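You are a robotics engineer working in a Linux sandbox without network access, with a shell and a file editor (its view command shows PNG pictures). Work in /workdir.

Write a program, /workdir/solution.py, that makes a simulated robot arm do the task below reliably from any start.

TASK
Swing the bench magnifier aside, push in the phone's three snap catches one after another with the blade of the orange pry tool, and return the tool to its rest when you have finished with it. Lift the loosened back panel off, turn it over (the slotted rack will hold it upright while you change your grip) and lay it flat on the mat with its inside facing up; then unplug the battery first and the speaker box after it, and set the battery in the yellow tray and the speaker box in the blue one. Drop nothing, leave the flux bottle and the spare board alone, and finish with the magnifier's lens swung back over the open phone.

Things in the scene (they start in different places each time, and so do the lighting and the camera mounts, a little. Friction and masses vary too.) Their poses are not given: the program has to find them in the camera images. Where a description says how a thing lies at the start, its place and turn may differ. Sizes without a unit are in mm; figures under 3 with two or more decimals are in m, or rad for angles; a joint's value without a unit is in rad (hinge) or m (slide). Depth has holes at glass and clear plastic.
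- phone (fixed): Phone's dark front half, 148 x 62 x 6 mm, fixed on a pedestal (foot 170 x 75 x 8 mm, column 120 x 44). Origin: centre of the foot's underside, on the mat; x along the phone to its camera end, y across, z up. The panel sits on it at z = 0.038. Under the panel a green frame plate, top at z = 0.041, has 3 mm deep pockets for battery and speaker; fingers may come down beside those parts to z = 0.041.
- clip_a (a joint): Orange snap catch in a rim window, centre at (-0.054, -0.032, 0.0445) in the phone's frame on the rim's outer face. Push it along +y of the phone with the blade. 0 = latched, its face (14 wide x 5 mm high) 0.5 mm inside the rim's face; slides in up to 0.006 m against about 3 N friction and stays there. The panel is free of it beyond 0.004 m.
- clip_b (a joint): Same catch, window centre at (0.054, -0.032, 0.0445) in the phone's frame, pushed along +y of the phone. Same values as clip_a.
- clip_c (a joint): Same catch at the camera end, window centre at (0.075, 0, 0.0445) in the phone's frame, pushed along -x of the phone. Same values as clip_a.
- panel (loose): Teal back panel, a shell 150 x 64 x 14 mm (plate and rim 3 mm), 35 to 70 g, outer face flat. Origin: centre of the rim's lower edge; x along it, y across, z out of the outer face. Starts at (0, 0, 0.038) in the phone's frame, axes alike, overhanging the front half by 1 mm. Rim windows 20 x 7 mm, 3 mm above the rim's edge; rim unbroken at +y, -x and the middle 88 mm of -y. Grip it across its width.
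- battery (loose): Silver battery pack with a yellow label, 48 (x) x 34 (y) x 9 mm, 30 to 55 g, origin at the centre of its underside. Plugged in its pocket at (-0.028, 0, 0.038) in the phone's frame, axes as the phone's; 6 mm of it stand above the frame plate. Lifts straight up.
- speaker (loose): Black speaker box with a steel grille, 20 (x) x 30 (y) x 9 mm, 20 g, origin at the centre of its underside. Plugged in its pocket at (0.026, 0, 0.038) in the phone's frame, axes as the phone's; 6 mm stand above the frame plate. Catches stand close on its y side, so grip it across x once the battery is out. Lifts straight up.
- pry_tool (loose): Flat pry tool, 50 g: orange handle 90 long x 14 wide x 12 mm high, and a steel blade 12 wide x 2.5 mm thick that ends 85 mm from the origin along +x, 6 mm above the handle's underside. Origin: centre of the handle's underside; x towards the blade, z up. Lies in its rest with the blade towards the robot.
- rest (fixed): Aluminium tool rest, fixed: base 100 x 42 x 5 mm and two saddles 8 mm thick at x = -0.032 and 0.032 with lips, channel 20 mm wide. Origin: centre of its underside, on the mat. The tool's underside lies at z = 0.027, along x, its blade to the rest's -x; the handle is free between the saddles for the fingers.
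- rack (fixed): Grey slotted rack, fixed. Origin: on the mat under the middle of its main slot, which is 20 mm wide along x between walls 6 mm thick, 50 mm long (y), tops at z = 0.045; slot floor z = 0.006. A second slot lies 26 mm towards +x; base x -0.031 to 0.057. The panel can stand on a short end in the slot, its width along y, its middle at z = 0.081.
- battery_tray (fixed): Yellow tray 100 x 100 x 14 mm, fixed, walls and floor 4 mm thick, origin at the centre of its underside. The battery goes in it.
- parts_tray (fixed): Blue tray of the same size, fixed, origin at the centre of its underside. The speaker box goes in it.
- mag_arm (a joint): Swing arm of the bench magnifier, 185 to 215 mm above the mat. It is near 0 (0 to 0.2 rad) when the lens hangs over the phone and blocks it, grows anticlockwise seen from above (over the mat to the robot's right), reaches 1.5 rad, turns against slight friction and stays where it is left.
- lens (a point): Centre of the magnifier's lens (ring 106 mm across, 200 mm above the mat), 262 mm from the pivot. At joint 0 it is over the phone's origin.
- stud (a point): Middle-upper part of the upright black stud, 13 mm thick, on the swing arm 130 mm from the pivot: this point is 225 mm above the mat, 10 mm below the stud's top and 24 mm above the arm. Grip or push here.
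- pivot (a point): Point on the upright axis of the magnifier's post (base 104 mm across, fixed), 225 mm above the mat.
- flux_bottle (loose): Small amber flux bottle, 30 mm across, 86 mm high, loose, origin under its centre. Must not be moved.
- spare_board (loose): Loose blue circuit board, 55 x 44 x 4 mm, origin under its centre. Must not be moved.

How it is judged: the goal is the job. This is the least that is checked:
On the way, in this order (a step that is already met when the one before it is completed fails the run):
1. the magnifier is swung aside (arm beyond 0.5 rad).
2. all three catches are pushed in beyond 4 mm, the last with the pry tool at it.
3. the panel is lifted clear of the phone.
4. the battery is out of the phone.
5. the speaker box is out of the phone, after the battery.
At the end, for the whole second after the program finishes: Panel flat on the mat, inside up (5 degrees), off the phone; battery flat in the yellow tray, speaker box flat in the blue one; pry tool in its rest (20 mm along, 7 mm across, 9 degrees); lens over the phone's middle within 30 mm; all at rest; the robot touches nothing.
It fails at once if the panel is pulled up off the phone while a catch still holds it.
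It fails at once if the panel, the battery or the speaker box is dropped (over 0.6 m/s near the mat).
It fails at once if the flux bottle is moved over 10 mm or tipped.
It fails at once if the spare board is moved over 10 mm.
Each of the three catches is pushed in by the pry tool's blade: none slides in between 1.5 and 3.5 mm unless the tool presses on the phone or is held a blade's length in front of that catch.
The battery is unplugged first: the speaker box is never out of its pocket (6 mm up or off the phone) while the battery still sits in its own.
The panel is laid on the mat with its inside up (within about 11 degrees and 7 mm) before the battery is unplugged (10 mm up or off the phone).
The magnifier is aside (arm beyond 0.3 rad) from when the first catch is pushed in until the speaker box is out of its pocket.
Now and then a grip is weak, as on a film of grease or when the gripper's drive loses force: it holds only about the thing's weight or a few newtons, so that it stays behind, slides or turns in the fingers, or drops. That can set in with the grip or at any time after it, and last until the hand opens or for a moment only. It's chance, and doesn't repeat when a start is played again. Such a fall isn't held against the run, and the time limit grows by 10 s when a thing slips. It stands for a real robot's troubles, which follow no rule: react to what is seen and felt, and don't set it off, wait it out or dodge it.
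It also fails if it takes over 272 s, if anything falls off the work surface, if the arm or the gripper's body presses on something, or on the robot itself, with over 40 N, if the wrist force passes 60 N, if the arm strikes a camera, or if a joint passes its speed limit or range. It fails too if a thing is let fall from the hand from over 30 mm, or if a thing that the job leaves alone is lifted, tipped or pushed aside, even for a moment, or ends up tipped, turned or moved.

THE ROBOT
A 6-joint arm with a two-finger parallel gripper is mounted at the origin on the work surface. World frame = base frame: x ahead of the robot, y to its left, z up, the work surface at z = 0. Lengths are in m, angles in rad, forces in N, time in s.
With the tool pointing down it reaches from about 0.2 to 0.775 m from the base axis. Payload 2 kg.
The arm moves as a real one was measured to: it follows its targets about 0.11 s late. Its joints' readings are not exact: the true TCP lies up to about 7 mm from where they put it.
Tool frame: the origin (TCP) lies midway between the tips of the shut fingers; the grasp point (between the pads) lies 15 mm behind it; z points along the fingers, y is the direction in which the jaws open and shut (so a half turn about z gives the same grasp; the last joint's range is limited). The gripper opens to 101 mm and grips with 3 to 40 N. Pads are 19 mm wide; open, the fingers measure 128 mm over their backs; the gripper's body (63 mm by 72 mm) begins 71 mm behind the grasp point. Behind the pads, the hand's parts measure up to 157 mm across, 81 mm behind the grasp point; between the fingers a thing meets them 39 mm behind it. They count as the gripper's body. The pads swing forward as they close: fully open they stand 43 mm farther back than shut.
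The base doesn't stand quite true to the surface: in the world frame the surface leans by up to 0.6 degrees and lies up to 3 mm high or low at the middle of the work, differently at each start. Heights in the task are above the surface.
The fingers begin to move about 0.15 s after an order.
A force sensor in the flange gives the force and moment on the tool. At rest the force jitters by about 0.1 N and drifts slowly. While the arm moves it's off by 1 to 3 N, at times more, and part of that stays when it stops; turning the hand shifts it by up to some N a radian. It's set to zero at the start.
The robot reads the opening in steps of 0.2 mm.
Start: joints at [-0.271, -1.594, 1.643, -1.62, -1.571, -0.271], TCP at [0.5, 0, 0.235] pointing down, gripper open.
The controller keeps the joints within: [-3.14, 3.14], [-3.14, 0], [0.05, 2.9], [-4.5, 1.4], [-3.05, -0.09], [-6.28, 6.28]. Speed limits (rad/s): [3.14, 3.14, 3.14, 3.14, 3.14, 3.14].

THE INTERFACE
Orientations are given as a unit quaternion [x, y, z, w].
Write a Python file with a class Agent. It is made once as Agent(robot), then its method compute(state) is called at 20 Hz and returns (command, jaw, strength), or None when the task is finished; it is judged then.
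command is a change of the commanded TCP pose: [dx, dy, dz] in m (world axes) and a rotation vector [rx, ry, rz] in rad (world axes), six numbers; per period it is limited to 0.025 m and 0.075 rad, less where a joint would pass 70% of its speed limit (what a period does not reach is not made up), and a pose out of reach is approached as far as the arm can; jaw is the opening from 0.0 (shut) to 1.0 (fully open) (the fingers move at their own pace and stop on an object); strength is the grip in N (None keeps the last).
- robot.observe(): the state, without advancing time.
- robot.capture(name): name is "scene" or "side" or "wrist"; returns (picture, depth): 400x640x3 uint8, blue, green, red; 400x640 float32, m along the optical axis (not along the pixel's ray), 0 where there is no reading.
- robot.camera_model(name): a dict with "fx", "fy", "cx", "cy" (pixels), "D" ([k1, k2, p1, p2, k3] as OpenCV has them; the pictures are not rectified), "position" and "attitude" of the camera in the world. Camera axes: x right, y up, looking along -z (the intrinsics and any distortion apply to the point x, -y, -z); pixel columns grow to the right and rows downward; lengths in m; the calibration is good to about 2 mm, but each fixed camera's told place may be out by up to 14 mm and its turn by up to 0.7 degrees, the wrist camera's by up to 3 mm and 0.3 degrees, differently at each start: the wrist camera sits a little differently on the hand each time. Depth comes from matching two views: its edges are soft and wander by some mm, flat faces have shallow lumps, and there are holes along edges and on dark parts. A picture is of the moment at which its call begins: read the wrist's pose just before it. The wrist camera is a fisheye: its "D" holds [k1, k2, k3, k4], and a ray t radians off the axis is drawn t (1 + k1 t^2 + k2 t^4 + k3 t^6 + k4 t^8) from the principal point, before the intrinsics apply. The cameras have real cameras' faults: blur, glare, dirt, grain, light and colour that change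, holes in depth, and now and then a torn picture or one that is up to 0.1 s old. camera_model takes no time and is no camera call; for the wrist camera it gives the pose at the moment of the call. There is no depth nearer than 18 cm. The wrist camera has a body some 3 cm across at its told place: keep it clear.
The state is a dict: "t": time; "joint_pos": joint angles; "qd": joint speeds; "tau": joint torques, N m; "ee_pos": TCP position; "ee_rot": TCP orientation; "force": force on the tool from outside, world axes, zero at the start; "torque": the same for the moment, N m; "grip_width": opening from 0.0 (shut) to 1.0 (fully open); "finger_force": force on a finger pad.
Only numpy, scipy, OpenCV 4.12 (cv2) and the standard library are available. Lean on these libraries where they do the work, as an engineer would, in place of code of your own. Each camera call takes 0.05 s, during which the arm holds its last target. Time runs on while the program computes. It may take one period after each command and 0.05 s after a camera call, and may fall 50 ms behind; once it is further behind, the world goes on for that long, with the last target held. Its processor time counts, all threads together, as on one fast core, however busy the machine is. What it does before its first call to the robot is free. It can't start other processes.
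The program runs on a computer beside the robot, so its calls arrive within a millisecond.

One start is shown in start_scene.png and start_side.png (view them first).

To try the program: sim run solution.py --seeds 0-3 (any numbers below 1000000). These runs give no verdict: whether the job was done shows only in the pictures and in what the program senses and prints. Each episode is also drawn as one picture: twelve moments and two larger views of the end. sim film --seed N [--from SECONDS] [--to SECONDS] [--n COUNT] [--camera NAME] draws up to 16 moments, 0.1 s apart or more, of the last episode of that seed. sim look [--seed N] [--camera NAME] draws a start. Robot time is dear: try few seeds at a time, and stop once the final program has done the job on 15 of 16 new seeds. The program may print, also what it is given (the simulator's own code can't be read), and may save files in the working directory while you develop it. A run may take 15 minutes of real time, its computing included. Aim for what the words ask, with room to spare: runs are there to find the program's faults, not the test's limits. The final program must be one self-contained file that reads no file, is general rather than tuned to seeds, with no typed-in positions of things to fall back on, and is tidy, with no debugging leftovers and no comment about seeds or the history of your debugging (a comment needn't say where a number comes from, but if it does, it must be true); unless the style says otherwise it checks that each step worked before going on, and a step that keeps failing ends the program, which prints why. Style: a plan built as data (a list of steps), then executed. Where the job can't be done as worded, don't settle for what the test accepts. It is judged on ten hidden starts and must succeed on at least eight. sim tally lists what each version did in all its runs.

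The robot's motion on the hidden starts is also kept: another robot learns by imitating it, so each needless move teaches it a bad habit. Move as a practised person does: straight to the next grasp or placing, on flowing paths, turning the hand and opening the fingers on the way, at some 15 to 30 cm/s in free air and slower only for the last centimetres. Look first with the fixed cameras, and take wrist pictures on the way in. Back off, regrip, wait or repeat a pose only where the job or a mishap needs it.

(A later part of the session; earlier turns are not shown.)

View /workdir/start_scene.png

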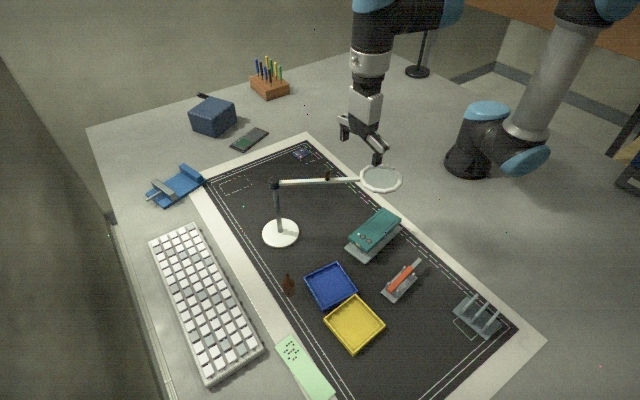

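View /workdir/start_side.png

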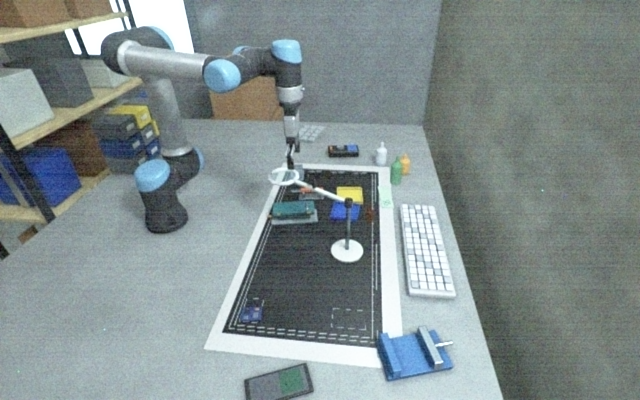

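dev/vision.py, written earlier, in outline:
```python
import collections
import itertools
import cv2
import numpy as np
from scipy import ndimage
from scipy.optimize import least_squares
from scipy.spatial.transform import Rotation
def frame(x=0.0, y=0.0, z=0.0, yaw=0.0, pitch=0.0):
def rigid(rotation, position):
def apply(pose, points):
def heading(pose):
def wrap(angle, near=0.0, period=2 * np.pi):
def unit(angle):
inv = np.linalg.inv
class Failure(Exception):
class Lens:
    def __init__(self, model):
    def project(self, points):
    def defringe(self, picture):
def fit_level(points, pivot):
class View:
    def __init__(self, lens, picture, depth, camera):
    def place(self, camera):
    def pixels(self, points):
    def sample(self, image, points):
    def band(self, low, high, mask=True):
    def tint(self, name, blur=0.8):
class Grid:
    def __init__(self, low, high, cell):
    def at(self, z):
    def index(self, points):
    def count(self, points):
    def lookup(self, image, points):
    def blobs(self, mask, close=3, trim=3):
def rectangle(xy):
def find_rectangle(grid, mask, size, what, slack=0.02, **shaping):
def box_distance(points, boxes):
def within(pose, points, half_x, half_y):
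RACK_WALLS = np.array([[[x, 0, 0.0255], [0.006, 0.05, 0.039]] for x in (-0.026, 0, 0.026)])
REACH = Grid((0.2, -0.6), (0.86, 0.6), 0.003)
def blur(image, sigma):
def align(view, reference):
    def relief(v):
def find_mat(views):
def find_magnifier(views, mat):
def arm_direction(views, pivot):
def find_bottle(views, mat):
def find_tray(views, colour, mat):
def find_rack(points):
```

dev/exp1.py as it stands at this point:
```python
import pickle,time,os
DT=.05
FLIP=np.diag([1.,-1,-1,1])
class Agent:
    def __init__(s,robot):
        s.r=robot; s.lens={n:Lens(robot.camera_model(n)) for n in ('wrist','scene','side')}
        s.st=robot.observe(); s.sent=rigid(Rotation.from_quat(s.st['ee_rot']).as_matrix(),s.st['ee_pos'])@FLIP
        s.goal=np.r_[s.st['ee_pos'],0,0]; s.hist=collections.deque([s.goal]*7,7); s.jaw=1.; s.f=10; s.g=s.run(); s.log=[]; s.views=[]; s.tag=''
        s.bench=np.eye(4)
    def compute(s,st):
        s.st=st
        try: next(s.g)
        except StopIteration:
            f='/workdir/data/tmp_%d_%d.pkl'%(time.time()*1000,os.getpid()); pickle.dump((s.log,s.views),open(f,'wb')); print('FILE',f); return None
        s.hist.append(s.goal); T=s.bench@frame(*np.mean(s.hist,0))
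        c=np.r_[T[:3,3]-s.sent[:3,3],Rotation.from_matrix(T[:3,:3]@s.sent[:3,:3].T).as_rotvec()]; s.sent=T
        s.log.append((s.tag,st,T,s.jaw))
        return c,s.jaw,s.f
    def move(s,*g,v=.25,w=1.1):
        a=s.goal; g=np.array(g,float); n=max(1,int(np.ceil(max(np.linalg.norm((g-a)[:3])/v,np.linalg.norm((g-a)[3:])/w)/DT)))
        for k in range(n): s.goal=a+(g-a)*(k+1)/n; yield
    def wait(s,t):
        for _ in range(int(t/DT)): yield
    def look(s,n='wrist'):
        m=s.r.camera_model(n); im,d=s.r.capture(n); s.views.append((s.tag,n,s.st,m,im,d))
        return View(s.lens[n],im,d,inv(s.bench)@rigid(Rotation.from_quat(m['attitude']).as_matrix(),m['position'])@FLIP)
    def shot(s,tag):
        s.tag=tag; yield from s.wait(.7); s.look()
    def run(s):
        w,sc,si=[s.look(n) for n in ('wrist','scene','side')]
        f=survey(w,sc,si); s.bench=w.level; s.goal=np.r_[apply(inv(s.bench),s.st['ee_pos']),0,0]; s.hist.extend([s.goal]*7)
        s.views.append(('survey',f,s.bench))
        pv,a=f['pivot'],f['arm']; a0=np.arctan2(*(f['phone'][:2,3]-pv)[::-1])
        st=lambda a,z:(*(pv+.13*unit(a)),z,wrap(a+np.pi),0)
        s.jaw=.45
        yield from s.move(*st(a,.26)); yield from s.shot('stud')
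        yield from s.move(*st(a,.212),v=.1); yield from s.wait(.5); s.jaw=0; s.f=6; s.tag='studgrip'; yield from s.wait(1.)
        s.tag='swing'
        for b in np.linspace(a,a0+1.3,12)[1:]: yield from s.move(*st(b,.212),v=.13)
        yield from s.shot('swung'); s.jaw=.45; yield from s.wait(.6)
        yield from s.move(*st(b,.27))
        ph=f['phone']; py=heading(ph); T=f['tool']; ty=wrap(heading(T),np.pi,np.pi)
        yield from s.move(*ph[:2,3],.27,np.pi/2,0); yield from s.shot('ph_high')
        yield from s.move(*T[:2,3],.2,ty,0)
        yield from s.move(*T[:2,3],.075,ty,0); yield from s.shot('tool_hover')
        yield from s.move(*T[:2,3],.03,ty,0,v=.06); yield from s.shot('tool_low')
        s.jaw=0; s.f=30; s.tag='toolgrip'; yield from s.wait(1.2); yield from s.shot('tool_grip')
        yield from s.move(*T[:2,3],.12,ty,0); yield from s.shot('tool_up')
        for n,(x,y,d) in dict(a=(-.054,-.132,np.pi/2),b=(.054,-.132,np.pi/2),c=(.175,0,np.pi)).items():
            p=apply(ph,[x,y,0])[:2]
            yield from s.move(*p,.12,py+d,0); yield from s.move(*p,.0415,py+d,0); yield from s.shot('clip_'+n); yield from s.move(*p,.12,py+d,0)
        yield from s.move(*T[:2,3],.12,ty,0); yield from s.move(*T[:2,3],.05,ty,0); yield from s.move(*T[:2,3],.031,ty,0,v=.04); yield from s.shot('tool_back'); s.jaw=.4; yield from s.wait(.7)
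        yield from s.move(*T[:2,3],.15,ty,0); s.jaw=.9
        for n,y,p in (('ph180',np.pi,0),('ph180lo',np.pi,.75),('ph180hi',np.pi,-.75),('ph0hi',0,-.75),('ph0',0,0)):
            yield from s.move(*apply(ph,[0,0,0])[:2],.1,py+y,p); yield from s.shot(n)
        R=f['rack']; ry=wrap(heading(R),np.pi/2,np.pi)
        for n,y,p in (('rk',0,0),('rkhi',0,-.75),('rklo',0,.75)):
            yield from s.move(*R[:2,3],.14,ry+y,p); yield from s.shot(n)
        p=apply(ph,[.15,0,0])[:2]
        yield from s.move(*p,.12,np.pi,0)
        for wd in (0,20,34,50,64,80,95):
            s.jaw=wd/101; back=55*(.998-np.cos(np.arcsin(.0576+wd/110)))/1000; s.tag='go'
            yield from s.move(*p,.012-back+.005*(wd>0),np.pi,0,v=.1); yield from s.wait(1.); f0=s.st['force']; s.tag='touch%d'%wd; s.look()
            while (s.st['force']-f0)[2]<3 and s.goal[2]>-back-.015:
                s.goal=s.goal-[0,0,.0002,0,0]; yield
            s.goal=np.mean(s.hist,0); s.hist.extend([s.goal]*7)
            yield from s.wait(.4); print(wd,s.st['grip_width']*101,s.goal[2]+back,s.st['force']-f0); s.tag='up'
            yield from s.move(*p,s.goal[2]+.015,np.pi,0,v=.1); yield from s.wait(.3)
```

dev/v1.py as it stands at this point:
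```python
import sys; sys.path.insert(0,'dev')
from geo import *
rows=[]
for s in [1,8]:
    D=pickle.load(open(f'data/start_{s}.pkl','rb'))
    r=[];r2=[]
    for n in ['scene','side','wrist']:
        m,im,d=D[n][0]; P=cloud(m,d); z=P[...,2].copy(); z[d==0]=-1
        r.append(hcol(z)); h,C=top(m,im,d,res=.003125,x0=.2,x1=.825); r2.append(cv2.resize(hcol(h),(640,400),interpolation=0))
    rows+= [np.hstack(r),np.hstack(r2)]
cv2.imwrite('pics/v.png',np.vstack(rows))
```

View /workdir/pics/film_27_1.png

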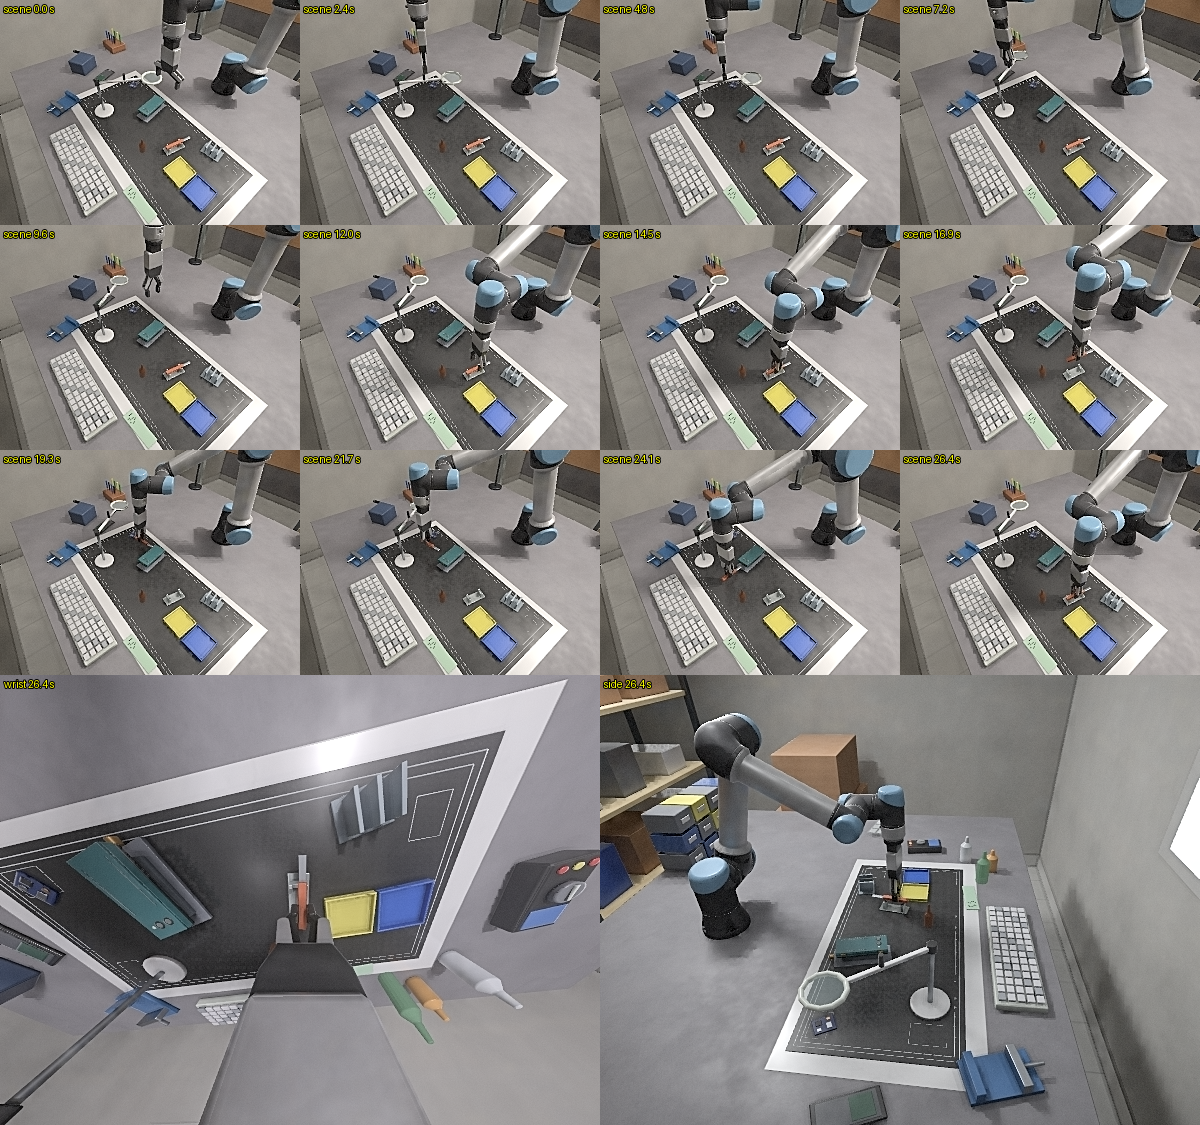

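```bash
cd /workdir; python3 - <<'E'
s=open('dev/exp1.py').read()
s=s.replace("s.bench=np.eye(4)\n","s.bench=np.eye(4); s.file=open('/workdir/data/exp1.pkl','wb',buffering=0)\n")
s=s.replace("""            f='/workdir/data/tmp_%d_%d.pkl'%(time.time()*1000,os.getpid()); pickle.dump((s.log,s.views),open(f,'wb')); print('FILE',f); return None""","            return None")
s=s.replace("s.log.append((s.tag,st,T,s.jaw))","pickle.dump(('log',s.tag,st,T,s.jaw),s.file)").replace("s.views.append((s.tag,n,s.st,m,im,d))","pickle.dump(('view',s.tag,n,s.st,m,im,d),s.file)").replace("s.views.append(('survey',f,s.bench))","pickle.dump(('survey',f,s.bench),s.file)")
s=s.replace("yield from s.wait(.7); s.look()","yield from s.wait(.7); s.v=s.look()")
s=s.replace("""        yield from s.move(*T[:2,3],.03,ty,0,v=.06)""","""        v=s.v; P=v.band(.033,.044,v.tint('orange')>.17); P=P[within(T,P,.07,.03)]; c,y,l,w=rectangle(P[:,:2]); print('tool',T[:2,3],c,y,l,w,v.level)
        T=v.level@frame(*c,0,y); ty=wrap(y,np.pi,np.pi); dz=T[2,3]
        yield from s.move(*T[:2,3],.05,ty,0,v=.06)
        yield from s.move(*T[:2,3],.026+dz,ty,0,v=.06)""")
s=s.replace("yield from s.move(*T[:2,3],.031,ty,0,v=.04);","yield from s.touch(.025+dz);")
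s=s.replace("    def wait(","""    def touch(s,z):
        yield from s.wait(.7); f0=s.st['force']; s.tag='touch'
        while (s.st['force']-f0)[2]<3 and s.goal[2]>z:
            s.goal=s.goal-[0,0,.0004,0,0]; yield
        s.goal=np.mean(s.hist,0); s.hist.extend([s.goal]*7); print('touch',s.goal[2]-z)
    def wait(""")
open('dev/exp1.py','w').write(s)
E
cat dev/vision.py dev/exp1.py > dev/run_exp1.py; time sim run dev/run_exp1.py --seeds 1
```

```text
seed 1: ran (91.86 s, 0.46 s of it while the program computed)
  peaks (forces smoothed over 0.04 s; joint_speed as a share of its limit): {'wrist_N': 9.07, 'joint_speed': 0.59}
  printed:
    tool [0.55040002 0.1458    ] [0.54756403 0.13631413] 2.95338253198004 0.09123339080810547 0.014223244667053223 [[ 9.99997324e-01  7.08256468e-06 -2.31335314e-03  1.60787703e-07]
     [ 7.08256468e-06  9.99981253e-01  6.12313676e-03 -4.25583573e-07]
     [ 2.31335314e-03 -6.12313676e-03  9.99978578e-01 -1.92937665e-04]
     [ 0.00000000e+00  0.00000000e+00  0.00000000e+00  1.00000000e+00]]
    touch 0.0011608987845954516
    0 0.0 0.0009999999999999877 [-4.39435563  2.17682508  7.89139331]
    20 20.099801587301585 0.0009999999999999866 [-3.65900775  0.79378625  8.08004474]
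    34 34.05142857142857 0.0009999999999999892 [-4.23878531  1.83832223  8.34521131]
    50 50.13126984126984 0.001000000000000006 [-3.17688716  0.99524586  7.58209877]
    64 64.08289682539682 0.000999999999999994 [-3.89851711  1.58439085  7.52369378]
    80 80.16273809523808 0.0010000000000000113 [-3.95917951  2.06093031  6.96798683]
    95 95.06023809523809 0.001000000000000098 [-3.83887594  2.19815048  6.90578511]
seed 1 drawn, picture: /workdir/pics/film_28_1.png
1 run

real	2m7.499s
user	0m0.046s
sys	0m0.004s
```

```bash
cd /workdir; cat > dev/ld.py <<'E'
import pickle
def stream(f):
    o=[]
    with open(f,'rb') as h:
        try:
            while True: o.append(pickle.load(h))
        except Exception: pass
    return o
E
cat > dev/a1.py <<'E'
import sys; sys.path.insert(0,'dev')
from vision import *; from ld import *
np.set_printoptions(precision=2,suppress=True,linewidth=200)
R=stream('data/exp1.pkl'); L=[r for r in R if r[0]=='log']
for tag in ('touch34','toolgrip','studgrip'):
    x=[r for r in L if r[1]==tag]; print(tag)
    for r in (x[-18:] if tag=='touch34' else x): print('%.2f'%r[2]['t'],r[3][:3,3]*1e3,r[2]['ee_pos']*1e3,r[2]['force'],r[2]['torque'],'%.1f %.1f'%(r[2]['grip_width']*101,r[2]['finger_force']))
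for r in L[:520:8]: print(r[1],'%.2f'%r[2]['t'],(r[3][:3,3]-r[2]['ee_pos'])*1e3,r[2]['force'],'%.1f'%(r[2]['grip_width']*101))
V=[r for r in R if r[0]=='view' and r[2]=='wrist'][1:20]
ims=[]
for r in V:
    im=cv2.resize(r[5][60:300,160:480],None,fx=1.5,fy=1.5,interpolation=cv2.INTER_CUBIC); cv2.putText(im,r[1],(5,20),0,.6,(0,255,255),1); ims.append(im)
ims+=[ims[0]*0]*(20-len(ims))
cv2.imwrite('pics/v.png',np.vstack([np.hstack(ims[i*4:i*4+4]) for i in range(5)]))
E
python3 dev/a1.py
```

View /workdir/pics/v.png

```text
touch34
64.91 [632.02 -76.16  -4.86] [632.01 -76.15  -4.26] [-7.02 10.25  0.98] [ 0.06  0.03 -0.12] 34.1 0.0
64.96 [632.01 -76.16  -5.06] [632.01 -76.15  -4.44] [-7.02 10.08  1.04] [ 0.05  0.02 -0.12] 34.1 0.0
65.01 [632.01 -76.16  -5.26] [632.02 -76.17  -4.64] [-7.26 10.35  0.78] [ 0.05  0.02 -0.13] 34.1 0.0
65.06 [632.01 -76.16  -5.46] [632.   -76.16  -4.86] [-7.14 10.24  0.91] [ 0.05  0.01 -0.14] 34.1 0.0
65.11 [632.   -76.16  -5.66] [632.01 -76.17  -5.05] [-7.46 10.41  0.57] [ 0.05  0.02 -0.14] 34.1 0.0
65.16 [632.   -76.16  -5.86] [631.99 -76.17  -5.27] [-7.37 10.56  0.61] [ 0.05  0.01 -0.14] 34.1 0.0
65.21 [632.   -76.16  -6.06] [631.99 -76.17  -5.45] [-6.86 10.35  0.54] [ 0.05  0.02 -0.13] 34.1 0.0
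65.26 [631.99 -76.15  -6.26] [631.97 -76.14  -5.67] [-7.15 10.16  0.82] [ 0.04  0.02 -0.14] 34.1 0.0
65.31 [631.99 -76.15  -6.46] [631.98 -76.15  -5.85] [-7.11 10.6   0.69] [ 0.04  0.01 -0.14] 34.1 0.0
65.36 [631.99 -76.15  -6.66] [631.97 -76.16  -6.06] [-6.75 10.07  0.65] [ 0.05  0.02 -0.14] 34.1 0.0
65.41 [631.99 -76.15  -6.66] [632.   -76.19  -6.16] [-8.75 11.07  5.03] [ 0.17  0.72 -0.18] 34.1 2.3
65.46 [631.99 -76.15  -6.66] [632.   -76.18  -6.21] [-10.5   11.52   7.51] [ 0.24  1.13 -0.22] 34.1 3.4
65.51 [631.99 -76.15  -6.66] [632.02 -76.19  -6.18] [-10.72  11.5    7.96] [ 0.26  1.26 -0.22] 34.1 3.7
65.56 [631.99 -76.15  -6.66] [632.   -76.19  -6.2 ] [-10.68  11.47   7.86] [ 0.26  1.29 -0.22] 34.1 3.7
65.61 [631.99 -76.15  -6.66] [632.01 -76.18  -6.2 ] [-11.14  11.55   8.08] [ 0.26  1.3  -0.22] 34.1 3.7
65.66 [631.99 -76.15  -6.66] [632.01 -76.19  -6.2 ] [-11.37  11.25   8.14] [ 0.26  1.31 -0.22] 34.1 3.7
65.71 [631.99 -76.15  -6.66] [632.01 -76.18  -6.2 ] [-11.09  11.55   8.28] [ 0.27  1.31 -0.22] 34.1 3.7
65.76 [631.99 -76.15  -6.66] [632.03 -76.18  -6.18] [-11.1   11.62   7.88] [ 0.26  1.31 -0.22] 34.1 3.7
toolgrip
13.11 [547.99 136.21  24.47] [547.98 136.21  24.47] [-6.23 10.9   0.42] [ 0.05  0.   -0.11] 45.4 0.0
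13.21 [547.99 136.21  24.47] [548.   136.21  24.47] [-6.31 10.7   0.61] [ 0.04  0.01 -0.12] 45.4 0.0
13.26 [547.99 136.21  24.47] [548.   136.2   24.47] [-6.29 10.87  0.31] [ 0.05  0.01 -0.11] 45.4 0.0
13.31 [547.99 136.21  24.47] [547.98 136.2   24.47] [-6.06 10.68  0.4 ] [ 0.05  0.   -0.12] 45.4 0.0
13.36 [547.99 136.21  24.47] [547.98 136.21  24.47] [-6.05 10.7   0.24] [ 0.04 -0.   -0.12] 40.4 0.0
13.41 [547.99 136.21  24.47] [548.   136.21  24.47] [-6.19 10.6  -0.01] [ 0.04  0.   -0.12] 34.1 0.0
13.46 [547.99 136.21  24.47] [548.   136.2   24.48] [-5.84 10.9   0.19] [ 0.04 -0.   -0.12] 27.7 0.0
13.51 [547.99 136.21  24.47] [547.98 136.21  24.46] [-6.24 10.88  0.53] [ 0.05  0.   -0.11] 21.3 0.0
13.56 [547.99 136.21  24.47] [548.   136.22  24.49] [-6.11 10.62  0.49] [ 0.04  0.03 -0.11] 14.9 0.1
13.61 [547.99 136.21  24.47] [548.24 136.25  24.78] [-6.21 11.08  3.53] [ 0.2   0.14 -0.12] 12.5 27.5
13.66 [547.99 136.21  24.47] [548.24 136.27  24.76] [-6.31 11.07  3.41] [ 0.16  0.02 -0.11] 12.5 27.4
13.71 [547.99 136.21  24.47] [548.25 136.28  24.77] [-6.25 10.92  3.31] [ 0.17  0.02 -0.11] 12.5 27.4
13.76 [547.99 136.21  24.47] [548.24 136.25  24.75] [-6.44 11.02  3.57] [ 0.17  0.02 -0.11] 12.5 27.4
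13.81 [547.99 136.21  24.47] [548.23 136.26  24.75] [-6.24 11.01  3.21] [ 0.17  0.02 -0.12] 12.5 27.4
13.86 [547.99 136.21  24.47] [548.24 136.25  24.77] [-6.19 11.28  3.19] [ 0.17  0.03 -0.12] 12.5 27.4
13.91 [547.99 136.21  24.47] [548.23 136.26  24.76] [-6.06 10.87  3.39] [ 0.17  0.02 -0.11] 12.5 27.4
13.96 [547.99 136.21  24.47] [548.25 136.26  24.76] [-6.41 11.03  3.28] [ 0.17  0.03 -0.11] 12.5 27.4
14.01 [547.99 136.21  24.47] [548.24 136.27  24.75] [-6.18 11.09  3.23] [ 0.17  0.02 -0.11] 12.5 27.4
14.06 [547.99 136.21  24.47] [548.24 136.27  24.76] [-6.06 11.16  3.04] [ 0.17  0.02 -0.11] 12.5 27.4
14.11 [547.99 136.21  24.47] [548.24 136.26  24.77] [-6.26 10.93  3.5 ] [ 0.17  0.02 -0.12] 12.5 27.4
14.16 [547.99 136.21  24.47] [548.25 136.27  24.77] [-6.21 11.16  3.46] [ 0.17  0.02 -0.12] 12.5 27.4
14.21 [547.99 136.21  24.47] [548.24 136.27  24.77] [-6.3  11.1   3.43] [ 0.18  0.03 -0.11] 12.5 27.4
14.26 [547.99 136.21  24.47] [548.25 136.26  24.75] [-6.25 10.75  3.33] [ 0.17  0.02 -0.12] 12.5 27.4
studgrip
3.21 [ 582.38 -202.76  208.4 ] [ 582.36 -202.75  208.45] [-2.38 -0.84 -0.27] [-0.01 -0.03 -0.04] 45.4 0.0
3.26 [ 582.38 -202.76  208.4 ] [ 582.36 -202.74  208.42] [-2.52 -0.81  0.34] [-0.01 -0.02 -0.04] 45.4 0.0
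3.31 [ 582.38 -202.76  208.4 ] [ 582.38 -202.76  208.42] [-2.74 -0.57  0.03] [ 0.   -0.02 -0.04] 45.4 0.0
3.36 [ 582.38 -202.76  208.4 ] [ 582.35 -202.76  208.4 ] [-2.97 -0.59  0.17] [-0.   -0.02 -0.04] 45.4 0.0
3.41 [ 582.38 -202.76  208.4 ] [ 582.38 -202.77  208.42] [-2.61 -0.92  0.27] [-0.02 -0.03 -0.04] 40.4 0.0
3.46 [ 582.38 -202.76  208.4 ] [ 582.38 -202.75  208.42] [-2.8  -1.08  0.27] [-0.02 -0.02 -0.05] 34.1 0.0
3.51 [ 582.38 -202.76  208.4 ] [ 582.36 -202.75  208.38] [-2.96 -0.64  0.04] [-0.02 -0.02 -0.04] 27.7 0.0
3.56 [ 582.38 -202.76  208.4 ] [ 582.38 -202.76  208.41] [-2.67 -0.95  0.21] [-0.01 -0.02 -0.04] 21.3 0.0
3.61 [ 582.38 -202.76  208.4 ] [ 582.28 -203.    208.51] [-3.31 -1.45  0.87] [-0.21  0.16 -0.05] 15.1 0.3
3.66 [ 582.38 -202.76  208.4 ] [ 582.43 -202.74  208.57] [-3.15 -0.81  0.56] [ 0.14  0.01 -0.06] 12.5 8.4
3.71 [ 582.38 -202.76  208.4 ] [ 582.43 -202.75  208.58] [-2.95 -0.45  1.54] [ 0.13  0.05 -0.06] 12.5 8.5
3.76 [ 582.38 -202.76  208.4 ] [ 582.43 -202.73  208.56] [-3.21 -0.82  1.5 ] [ 0.13  0.05 -0.07] 12.5 8.5
3.81 [ 582.38 -202.76  208.4 ] [ 582.43 -202.74  208.57] [-3.39 -0.56  1.57] [ 0.12  0.05 -0.06] 12.5 8.5
3.86 [ 582.38 -202.76  208.4 ] [ 582.43 -202.74  208.57] [-2.96 -0.4   1.77] [ 0.12  0.06 -0.06] 12.5 8.5
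3.91 [ 582.38 -202.76  208.4 ] [ 582.43 -202.75  208.58] [-3.18 -0.58  2.07] [ 0.12  0.05 -0.06] 12.5 8.5
3.96 [ 582.38 -202.76  208.4 ] [ 582.43 -202.74  208.58] [-3.24 -0.44  1.82] [ 0.12  0.05 -0.06] 12.5 8.5
4.01 [ 582.38 -202.76  208.4 ] [ 582.44 -202.76  208.6 ] [-3.19 -0.25  1.63] [ 0.13  0.05 -0.06] 12.5 8.5
4.06 [ 582.38 -202.76  208.4 ] [ 582.44 -202.74  208.58] [-2.92 -0.4   1.71] [ 0.12  0.05 -0.06] 12.5 8.5
4.11 [ 582.38 -202.76  208.4 ] [ 582.44 -202.74  208.58] [-2.72 -0.47  1.69] [ 0.13  0.05 -0.06] 12.5 8.5
4.16 [ 582.38 -202.76  208.4 ] [ 582.44 -202.75  208.59] [-3.26 -0.67  1.74] [ 0.13  0.06 -0.06] 12.5 8.5
 0.06 [ 0.66 -1.61  0.17] [0.23 0.02 0.13] 101.0
 1.01 [ 13.32 -33.     3.33] [-1.38 -0.17  0.51] 79.0
 1.41 [ 13.7  -33.99   3.46] [-0.68  0.05 -0.47] 45.4
stud 1.81 [ 2.43 -5.83  0.76] [-3.12 -0.46  0.64] 45.4
stud 2.26 [-0.03  0.03 -2.05] [-2.88 -0.42  0.37] 45.4
stud 2.66 [ -0.3   0.1 -14.3] [-2.69 -1.19  1.2 ] 45.4
stud 3.06 [ 0.01 -0.01 -1.12] [-2.56 -1.25  0.11] 45.4
studgrip 3.46 [-0.01 -0.   -0.01] [-2.8  -1.08  0.27] 34.1
studgrip 3.86 [-0.05 -0.01 -0.17] [-2.96 -0.4   1.77] 12.5
swing 4.26 [-0.95 -1.75 -0.16] [-2.92 -0.54  1.69] 12.5
swing 4.66 [ -4.4  -13.09  -0.17] [-3.95  1.13  2.78] 12.5
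swing 5.06 [ -0.66 -13.76  -0.28] [-4.98  1.14  3.15] 12.5
swing 5.46 [  3.35 -13.27  -0.35] [-2.68  1.18  2.84] 12.5
swung 5.86 [  6.8  -11.02  -0.51] [-3.43  0.34  3.82] 12.5
swung 6.26 [ 0.56  0.34 -0.51] [-1.33  1.54  5.17] 12.5
swung 6.71 [ 0.33  0.65 -0.53] [-1.71  1.49  4.42] 12.5
swung 7.11 [0.04 0.   1.67] [2.56 4.04 0.1 ] 45.4
swung 7.51 [-5.48 13.6  20.16] [2.53 1.39 0.61] 45.4
swung 7.91 [-14.64  33.89   0.28] [2.13 4.23 1.02] 45.4
swung 8.31 [-14.66  33.82   0.19] [0.98 8.41 0.59] 45.4
ph_high 8.71 [-2.6   5.84 -0.13] [ 1.4   9.03 -0.45] 45.4
ph_high 9.16 [ 1.05  4.14 -1.15] [1.37 8.27 0.31] 45.4
ph_high 9.56 [ 7.15 29.14 -8.01] [ 0.98 10.58  0.76] 45.4
ph_high 9.96 [ 7.23 29.43 -8.12] [-2.9  10.96 -0.64] 45.4
ph_high 10.36 [ 7.23 29.43 -8.14] [-3.31 10.73  0.81] 45.4
ph_high 10.76 [ -0.28   2.42 -35.3 ] [-7.24 12.27 -0.22] 45.4
tool_hover 11.16 [ -0.02   0.05 -11.72] [-6.45 10.47 -0.97] 45.4
tool_hover 11.56 [-0.05 -0.15 -0.41] [-6.18 10.61  0.45] 45.4
tool_hover 12.01 [-1.11 -3.04 -8.13] [-5.33  9.78  0.33] 45.4
tool_hover 12.41 [-0.23 -0.21 -8.89] [-6.73 10.51  1.31] 45.4
tool_low 12.81 [ 0.08  0.   -0.64] [-6.54 11.05 -0.01] 45.4
toolgrip 13.26 [-0.    0.01 -0.01] [-6.29 10.87  0.31] 45.4
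toolgrip 13.66 [-0.24 -0.06 -0.29] [-6.31 11.07  3.41] 12.5
toolgrip 14.06 [-0.25 -0.05 -0.29] [-6.06 11.16  3.04] 12.5
tool_grip 14.46 [-0.24 -0.05 -0.29] [-6.28 11.1   3.05] 12.5
tool_grip 14.86 [-0.24 -0.06 -0.28] [-6.12 11.07  3.28] 12.5
tool_grip 15.31 [ 0.73 -0.11 29.3 ] [-6.86 11.25 -2.93] 12.5
tool_up 15.71 [-0.19 -0.04  5.99] [-7.08 10.73 -0.64] 12.5
tool_up 16.16 [-1.11 -5.09  0.04] [-6.8  11.3  -0.96] 12.5
tool_up 16.56 [ -8.16 -35.69   0.03] [-5.6  11.43 -2.62] 12.5
tool_up 16.96 [ -8.32 -36.03   0.01] [-2.71 11.39  1.87] 12.5
tool_up 17.36 [ -8.34 -36.07   0.  ] [-1.67 10.02 -2.61] 12.5
tool_up 17.76 [ -7.29 -30.98  -4.74] [-0.6  10.61  0.17] 12.5
clip_a 18.16 [ -0.58  -0.11 -24.33] [ 0.43  9.96 -0.51] 12.5
clip_a 18.56 [ 0.1  -0.08 -0.03] [ 0.25  9.63 -0.63] 12.5
clip_a 19.01 [ 0.56 -0.31 23.21] [-0.04  9.81 -2.  ] 12.5
clip_a 19.41 [28.92  6.6   5.26] [-0.55  8.85  0.03] 12.5
clip_a 19.81 [ 10.65   2.69 -23.29] [2.33 8.71 0.37] 12.5
clip_b 20.21 [ 0.13 -0.11 -5.68] [ 0.13 10.62 -0.69] 12.5
clip_b 20.66 [ 0.15 -0.04  4.82] [ 0.61  9.64 -0.79] 12.5
clip_b 21.06 [ 2.81  4.18 24.53] [-0.15  9.07 -0.18] 12.5
clip_b 21.46 [ 9.24 16.05 -0.01] [-1.68 10.86  0.28] 12.5
clip_b 21.86 [ 9.34 16.04 -0.06] [-4.03 10.56  0.89] 12.5
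clip_b 22.26 [ 9.34 16.05 -0.04] [-4.59 11.32 -0.19] 12.5
clip_b 22.66 [  2.43   5.17 -23.06] [-7.54  8.38  1.37] 12.5
clip_c 23.06 [ 0.15 -0.04 -5.62] [-8.37  9.53 -1.12] 12.5
clip_c 23.51 [ 0.15 -0.05  4.82] [-7.87  9.24 -0.36] 12.5
clip_c 23.91 [-4.21  8.63 24.69] [-8.69  8.73 -0.26] 12.5
clip_c 24.31 [-17.31  32.58   0.51] [-5.92  8.01  0.29] 12.5
clip_c 24.71 [-17.34  32.62   0.39] [-6.67 11.63 -0.87] 12.5
clip_c 25.11 [ -2.13   2.57 -27.39] [-6.02 11.2   1.61] 12.5
clip_c 25.51 [ 0.2   0.   -0.21] [-5.87 11.25 -0.76] 12.5
touch 25.91 [ 0.03 -0.   -0.61] [-6.16 11.06 -0.47] 12.5
touch 26.31 [ 0.01  0.   -1.17] [-5.8  10.52 -0.43] 12.5
touch 26.71 [ 0.03  0.   -1.16] [-6.77 10.6   0.21] 12.5
```

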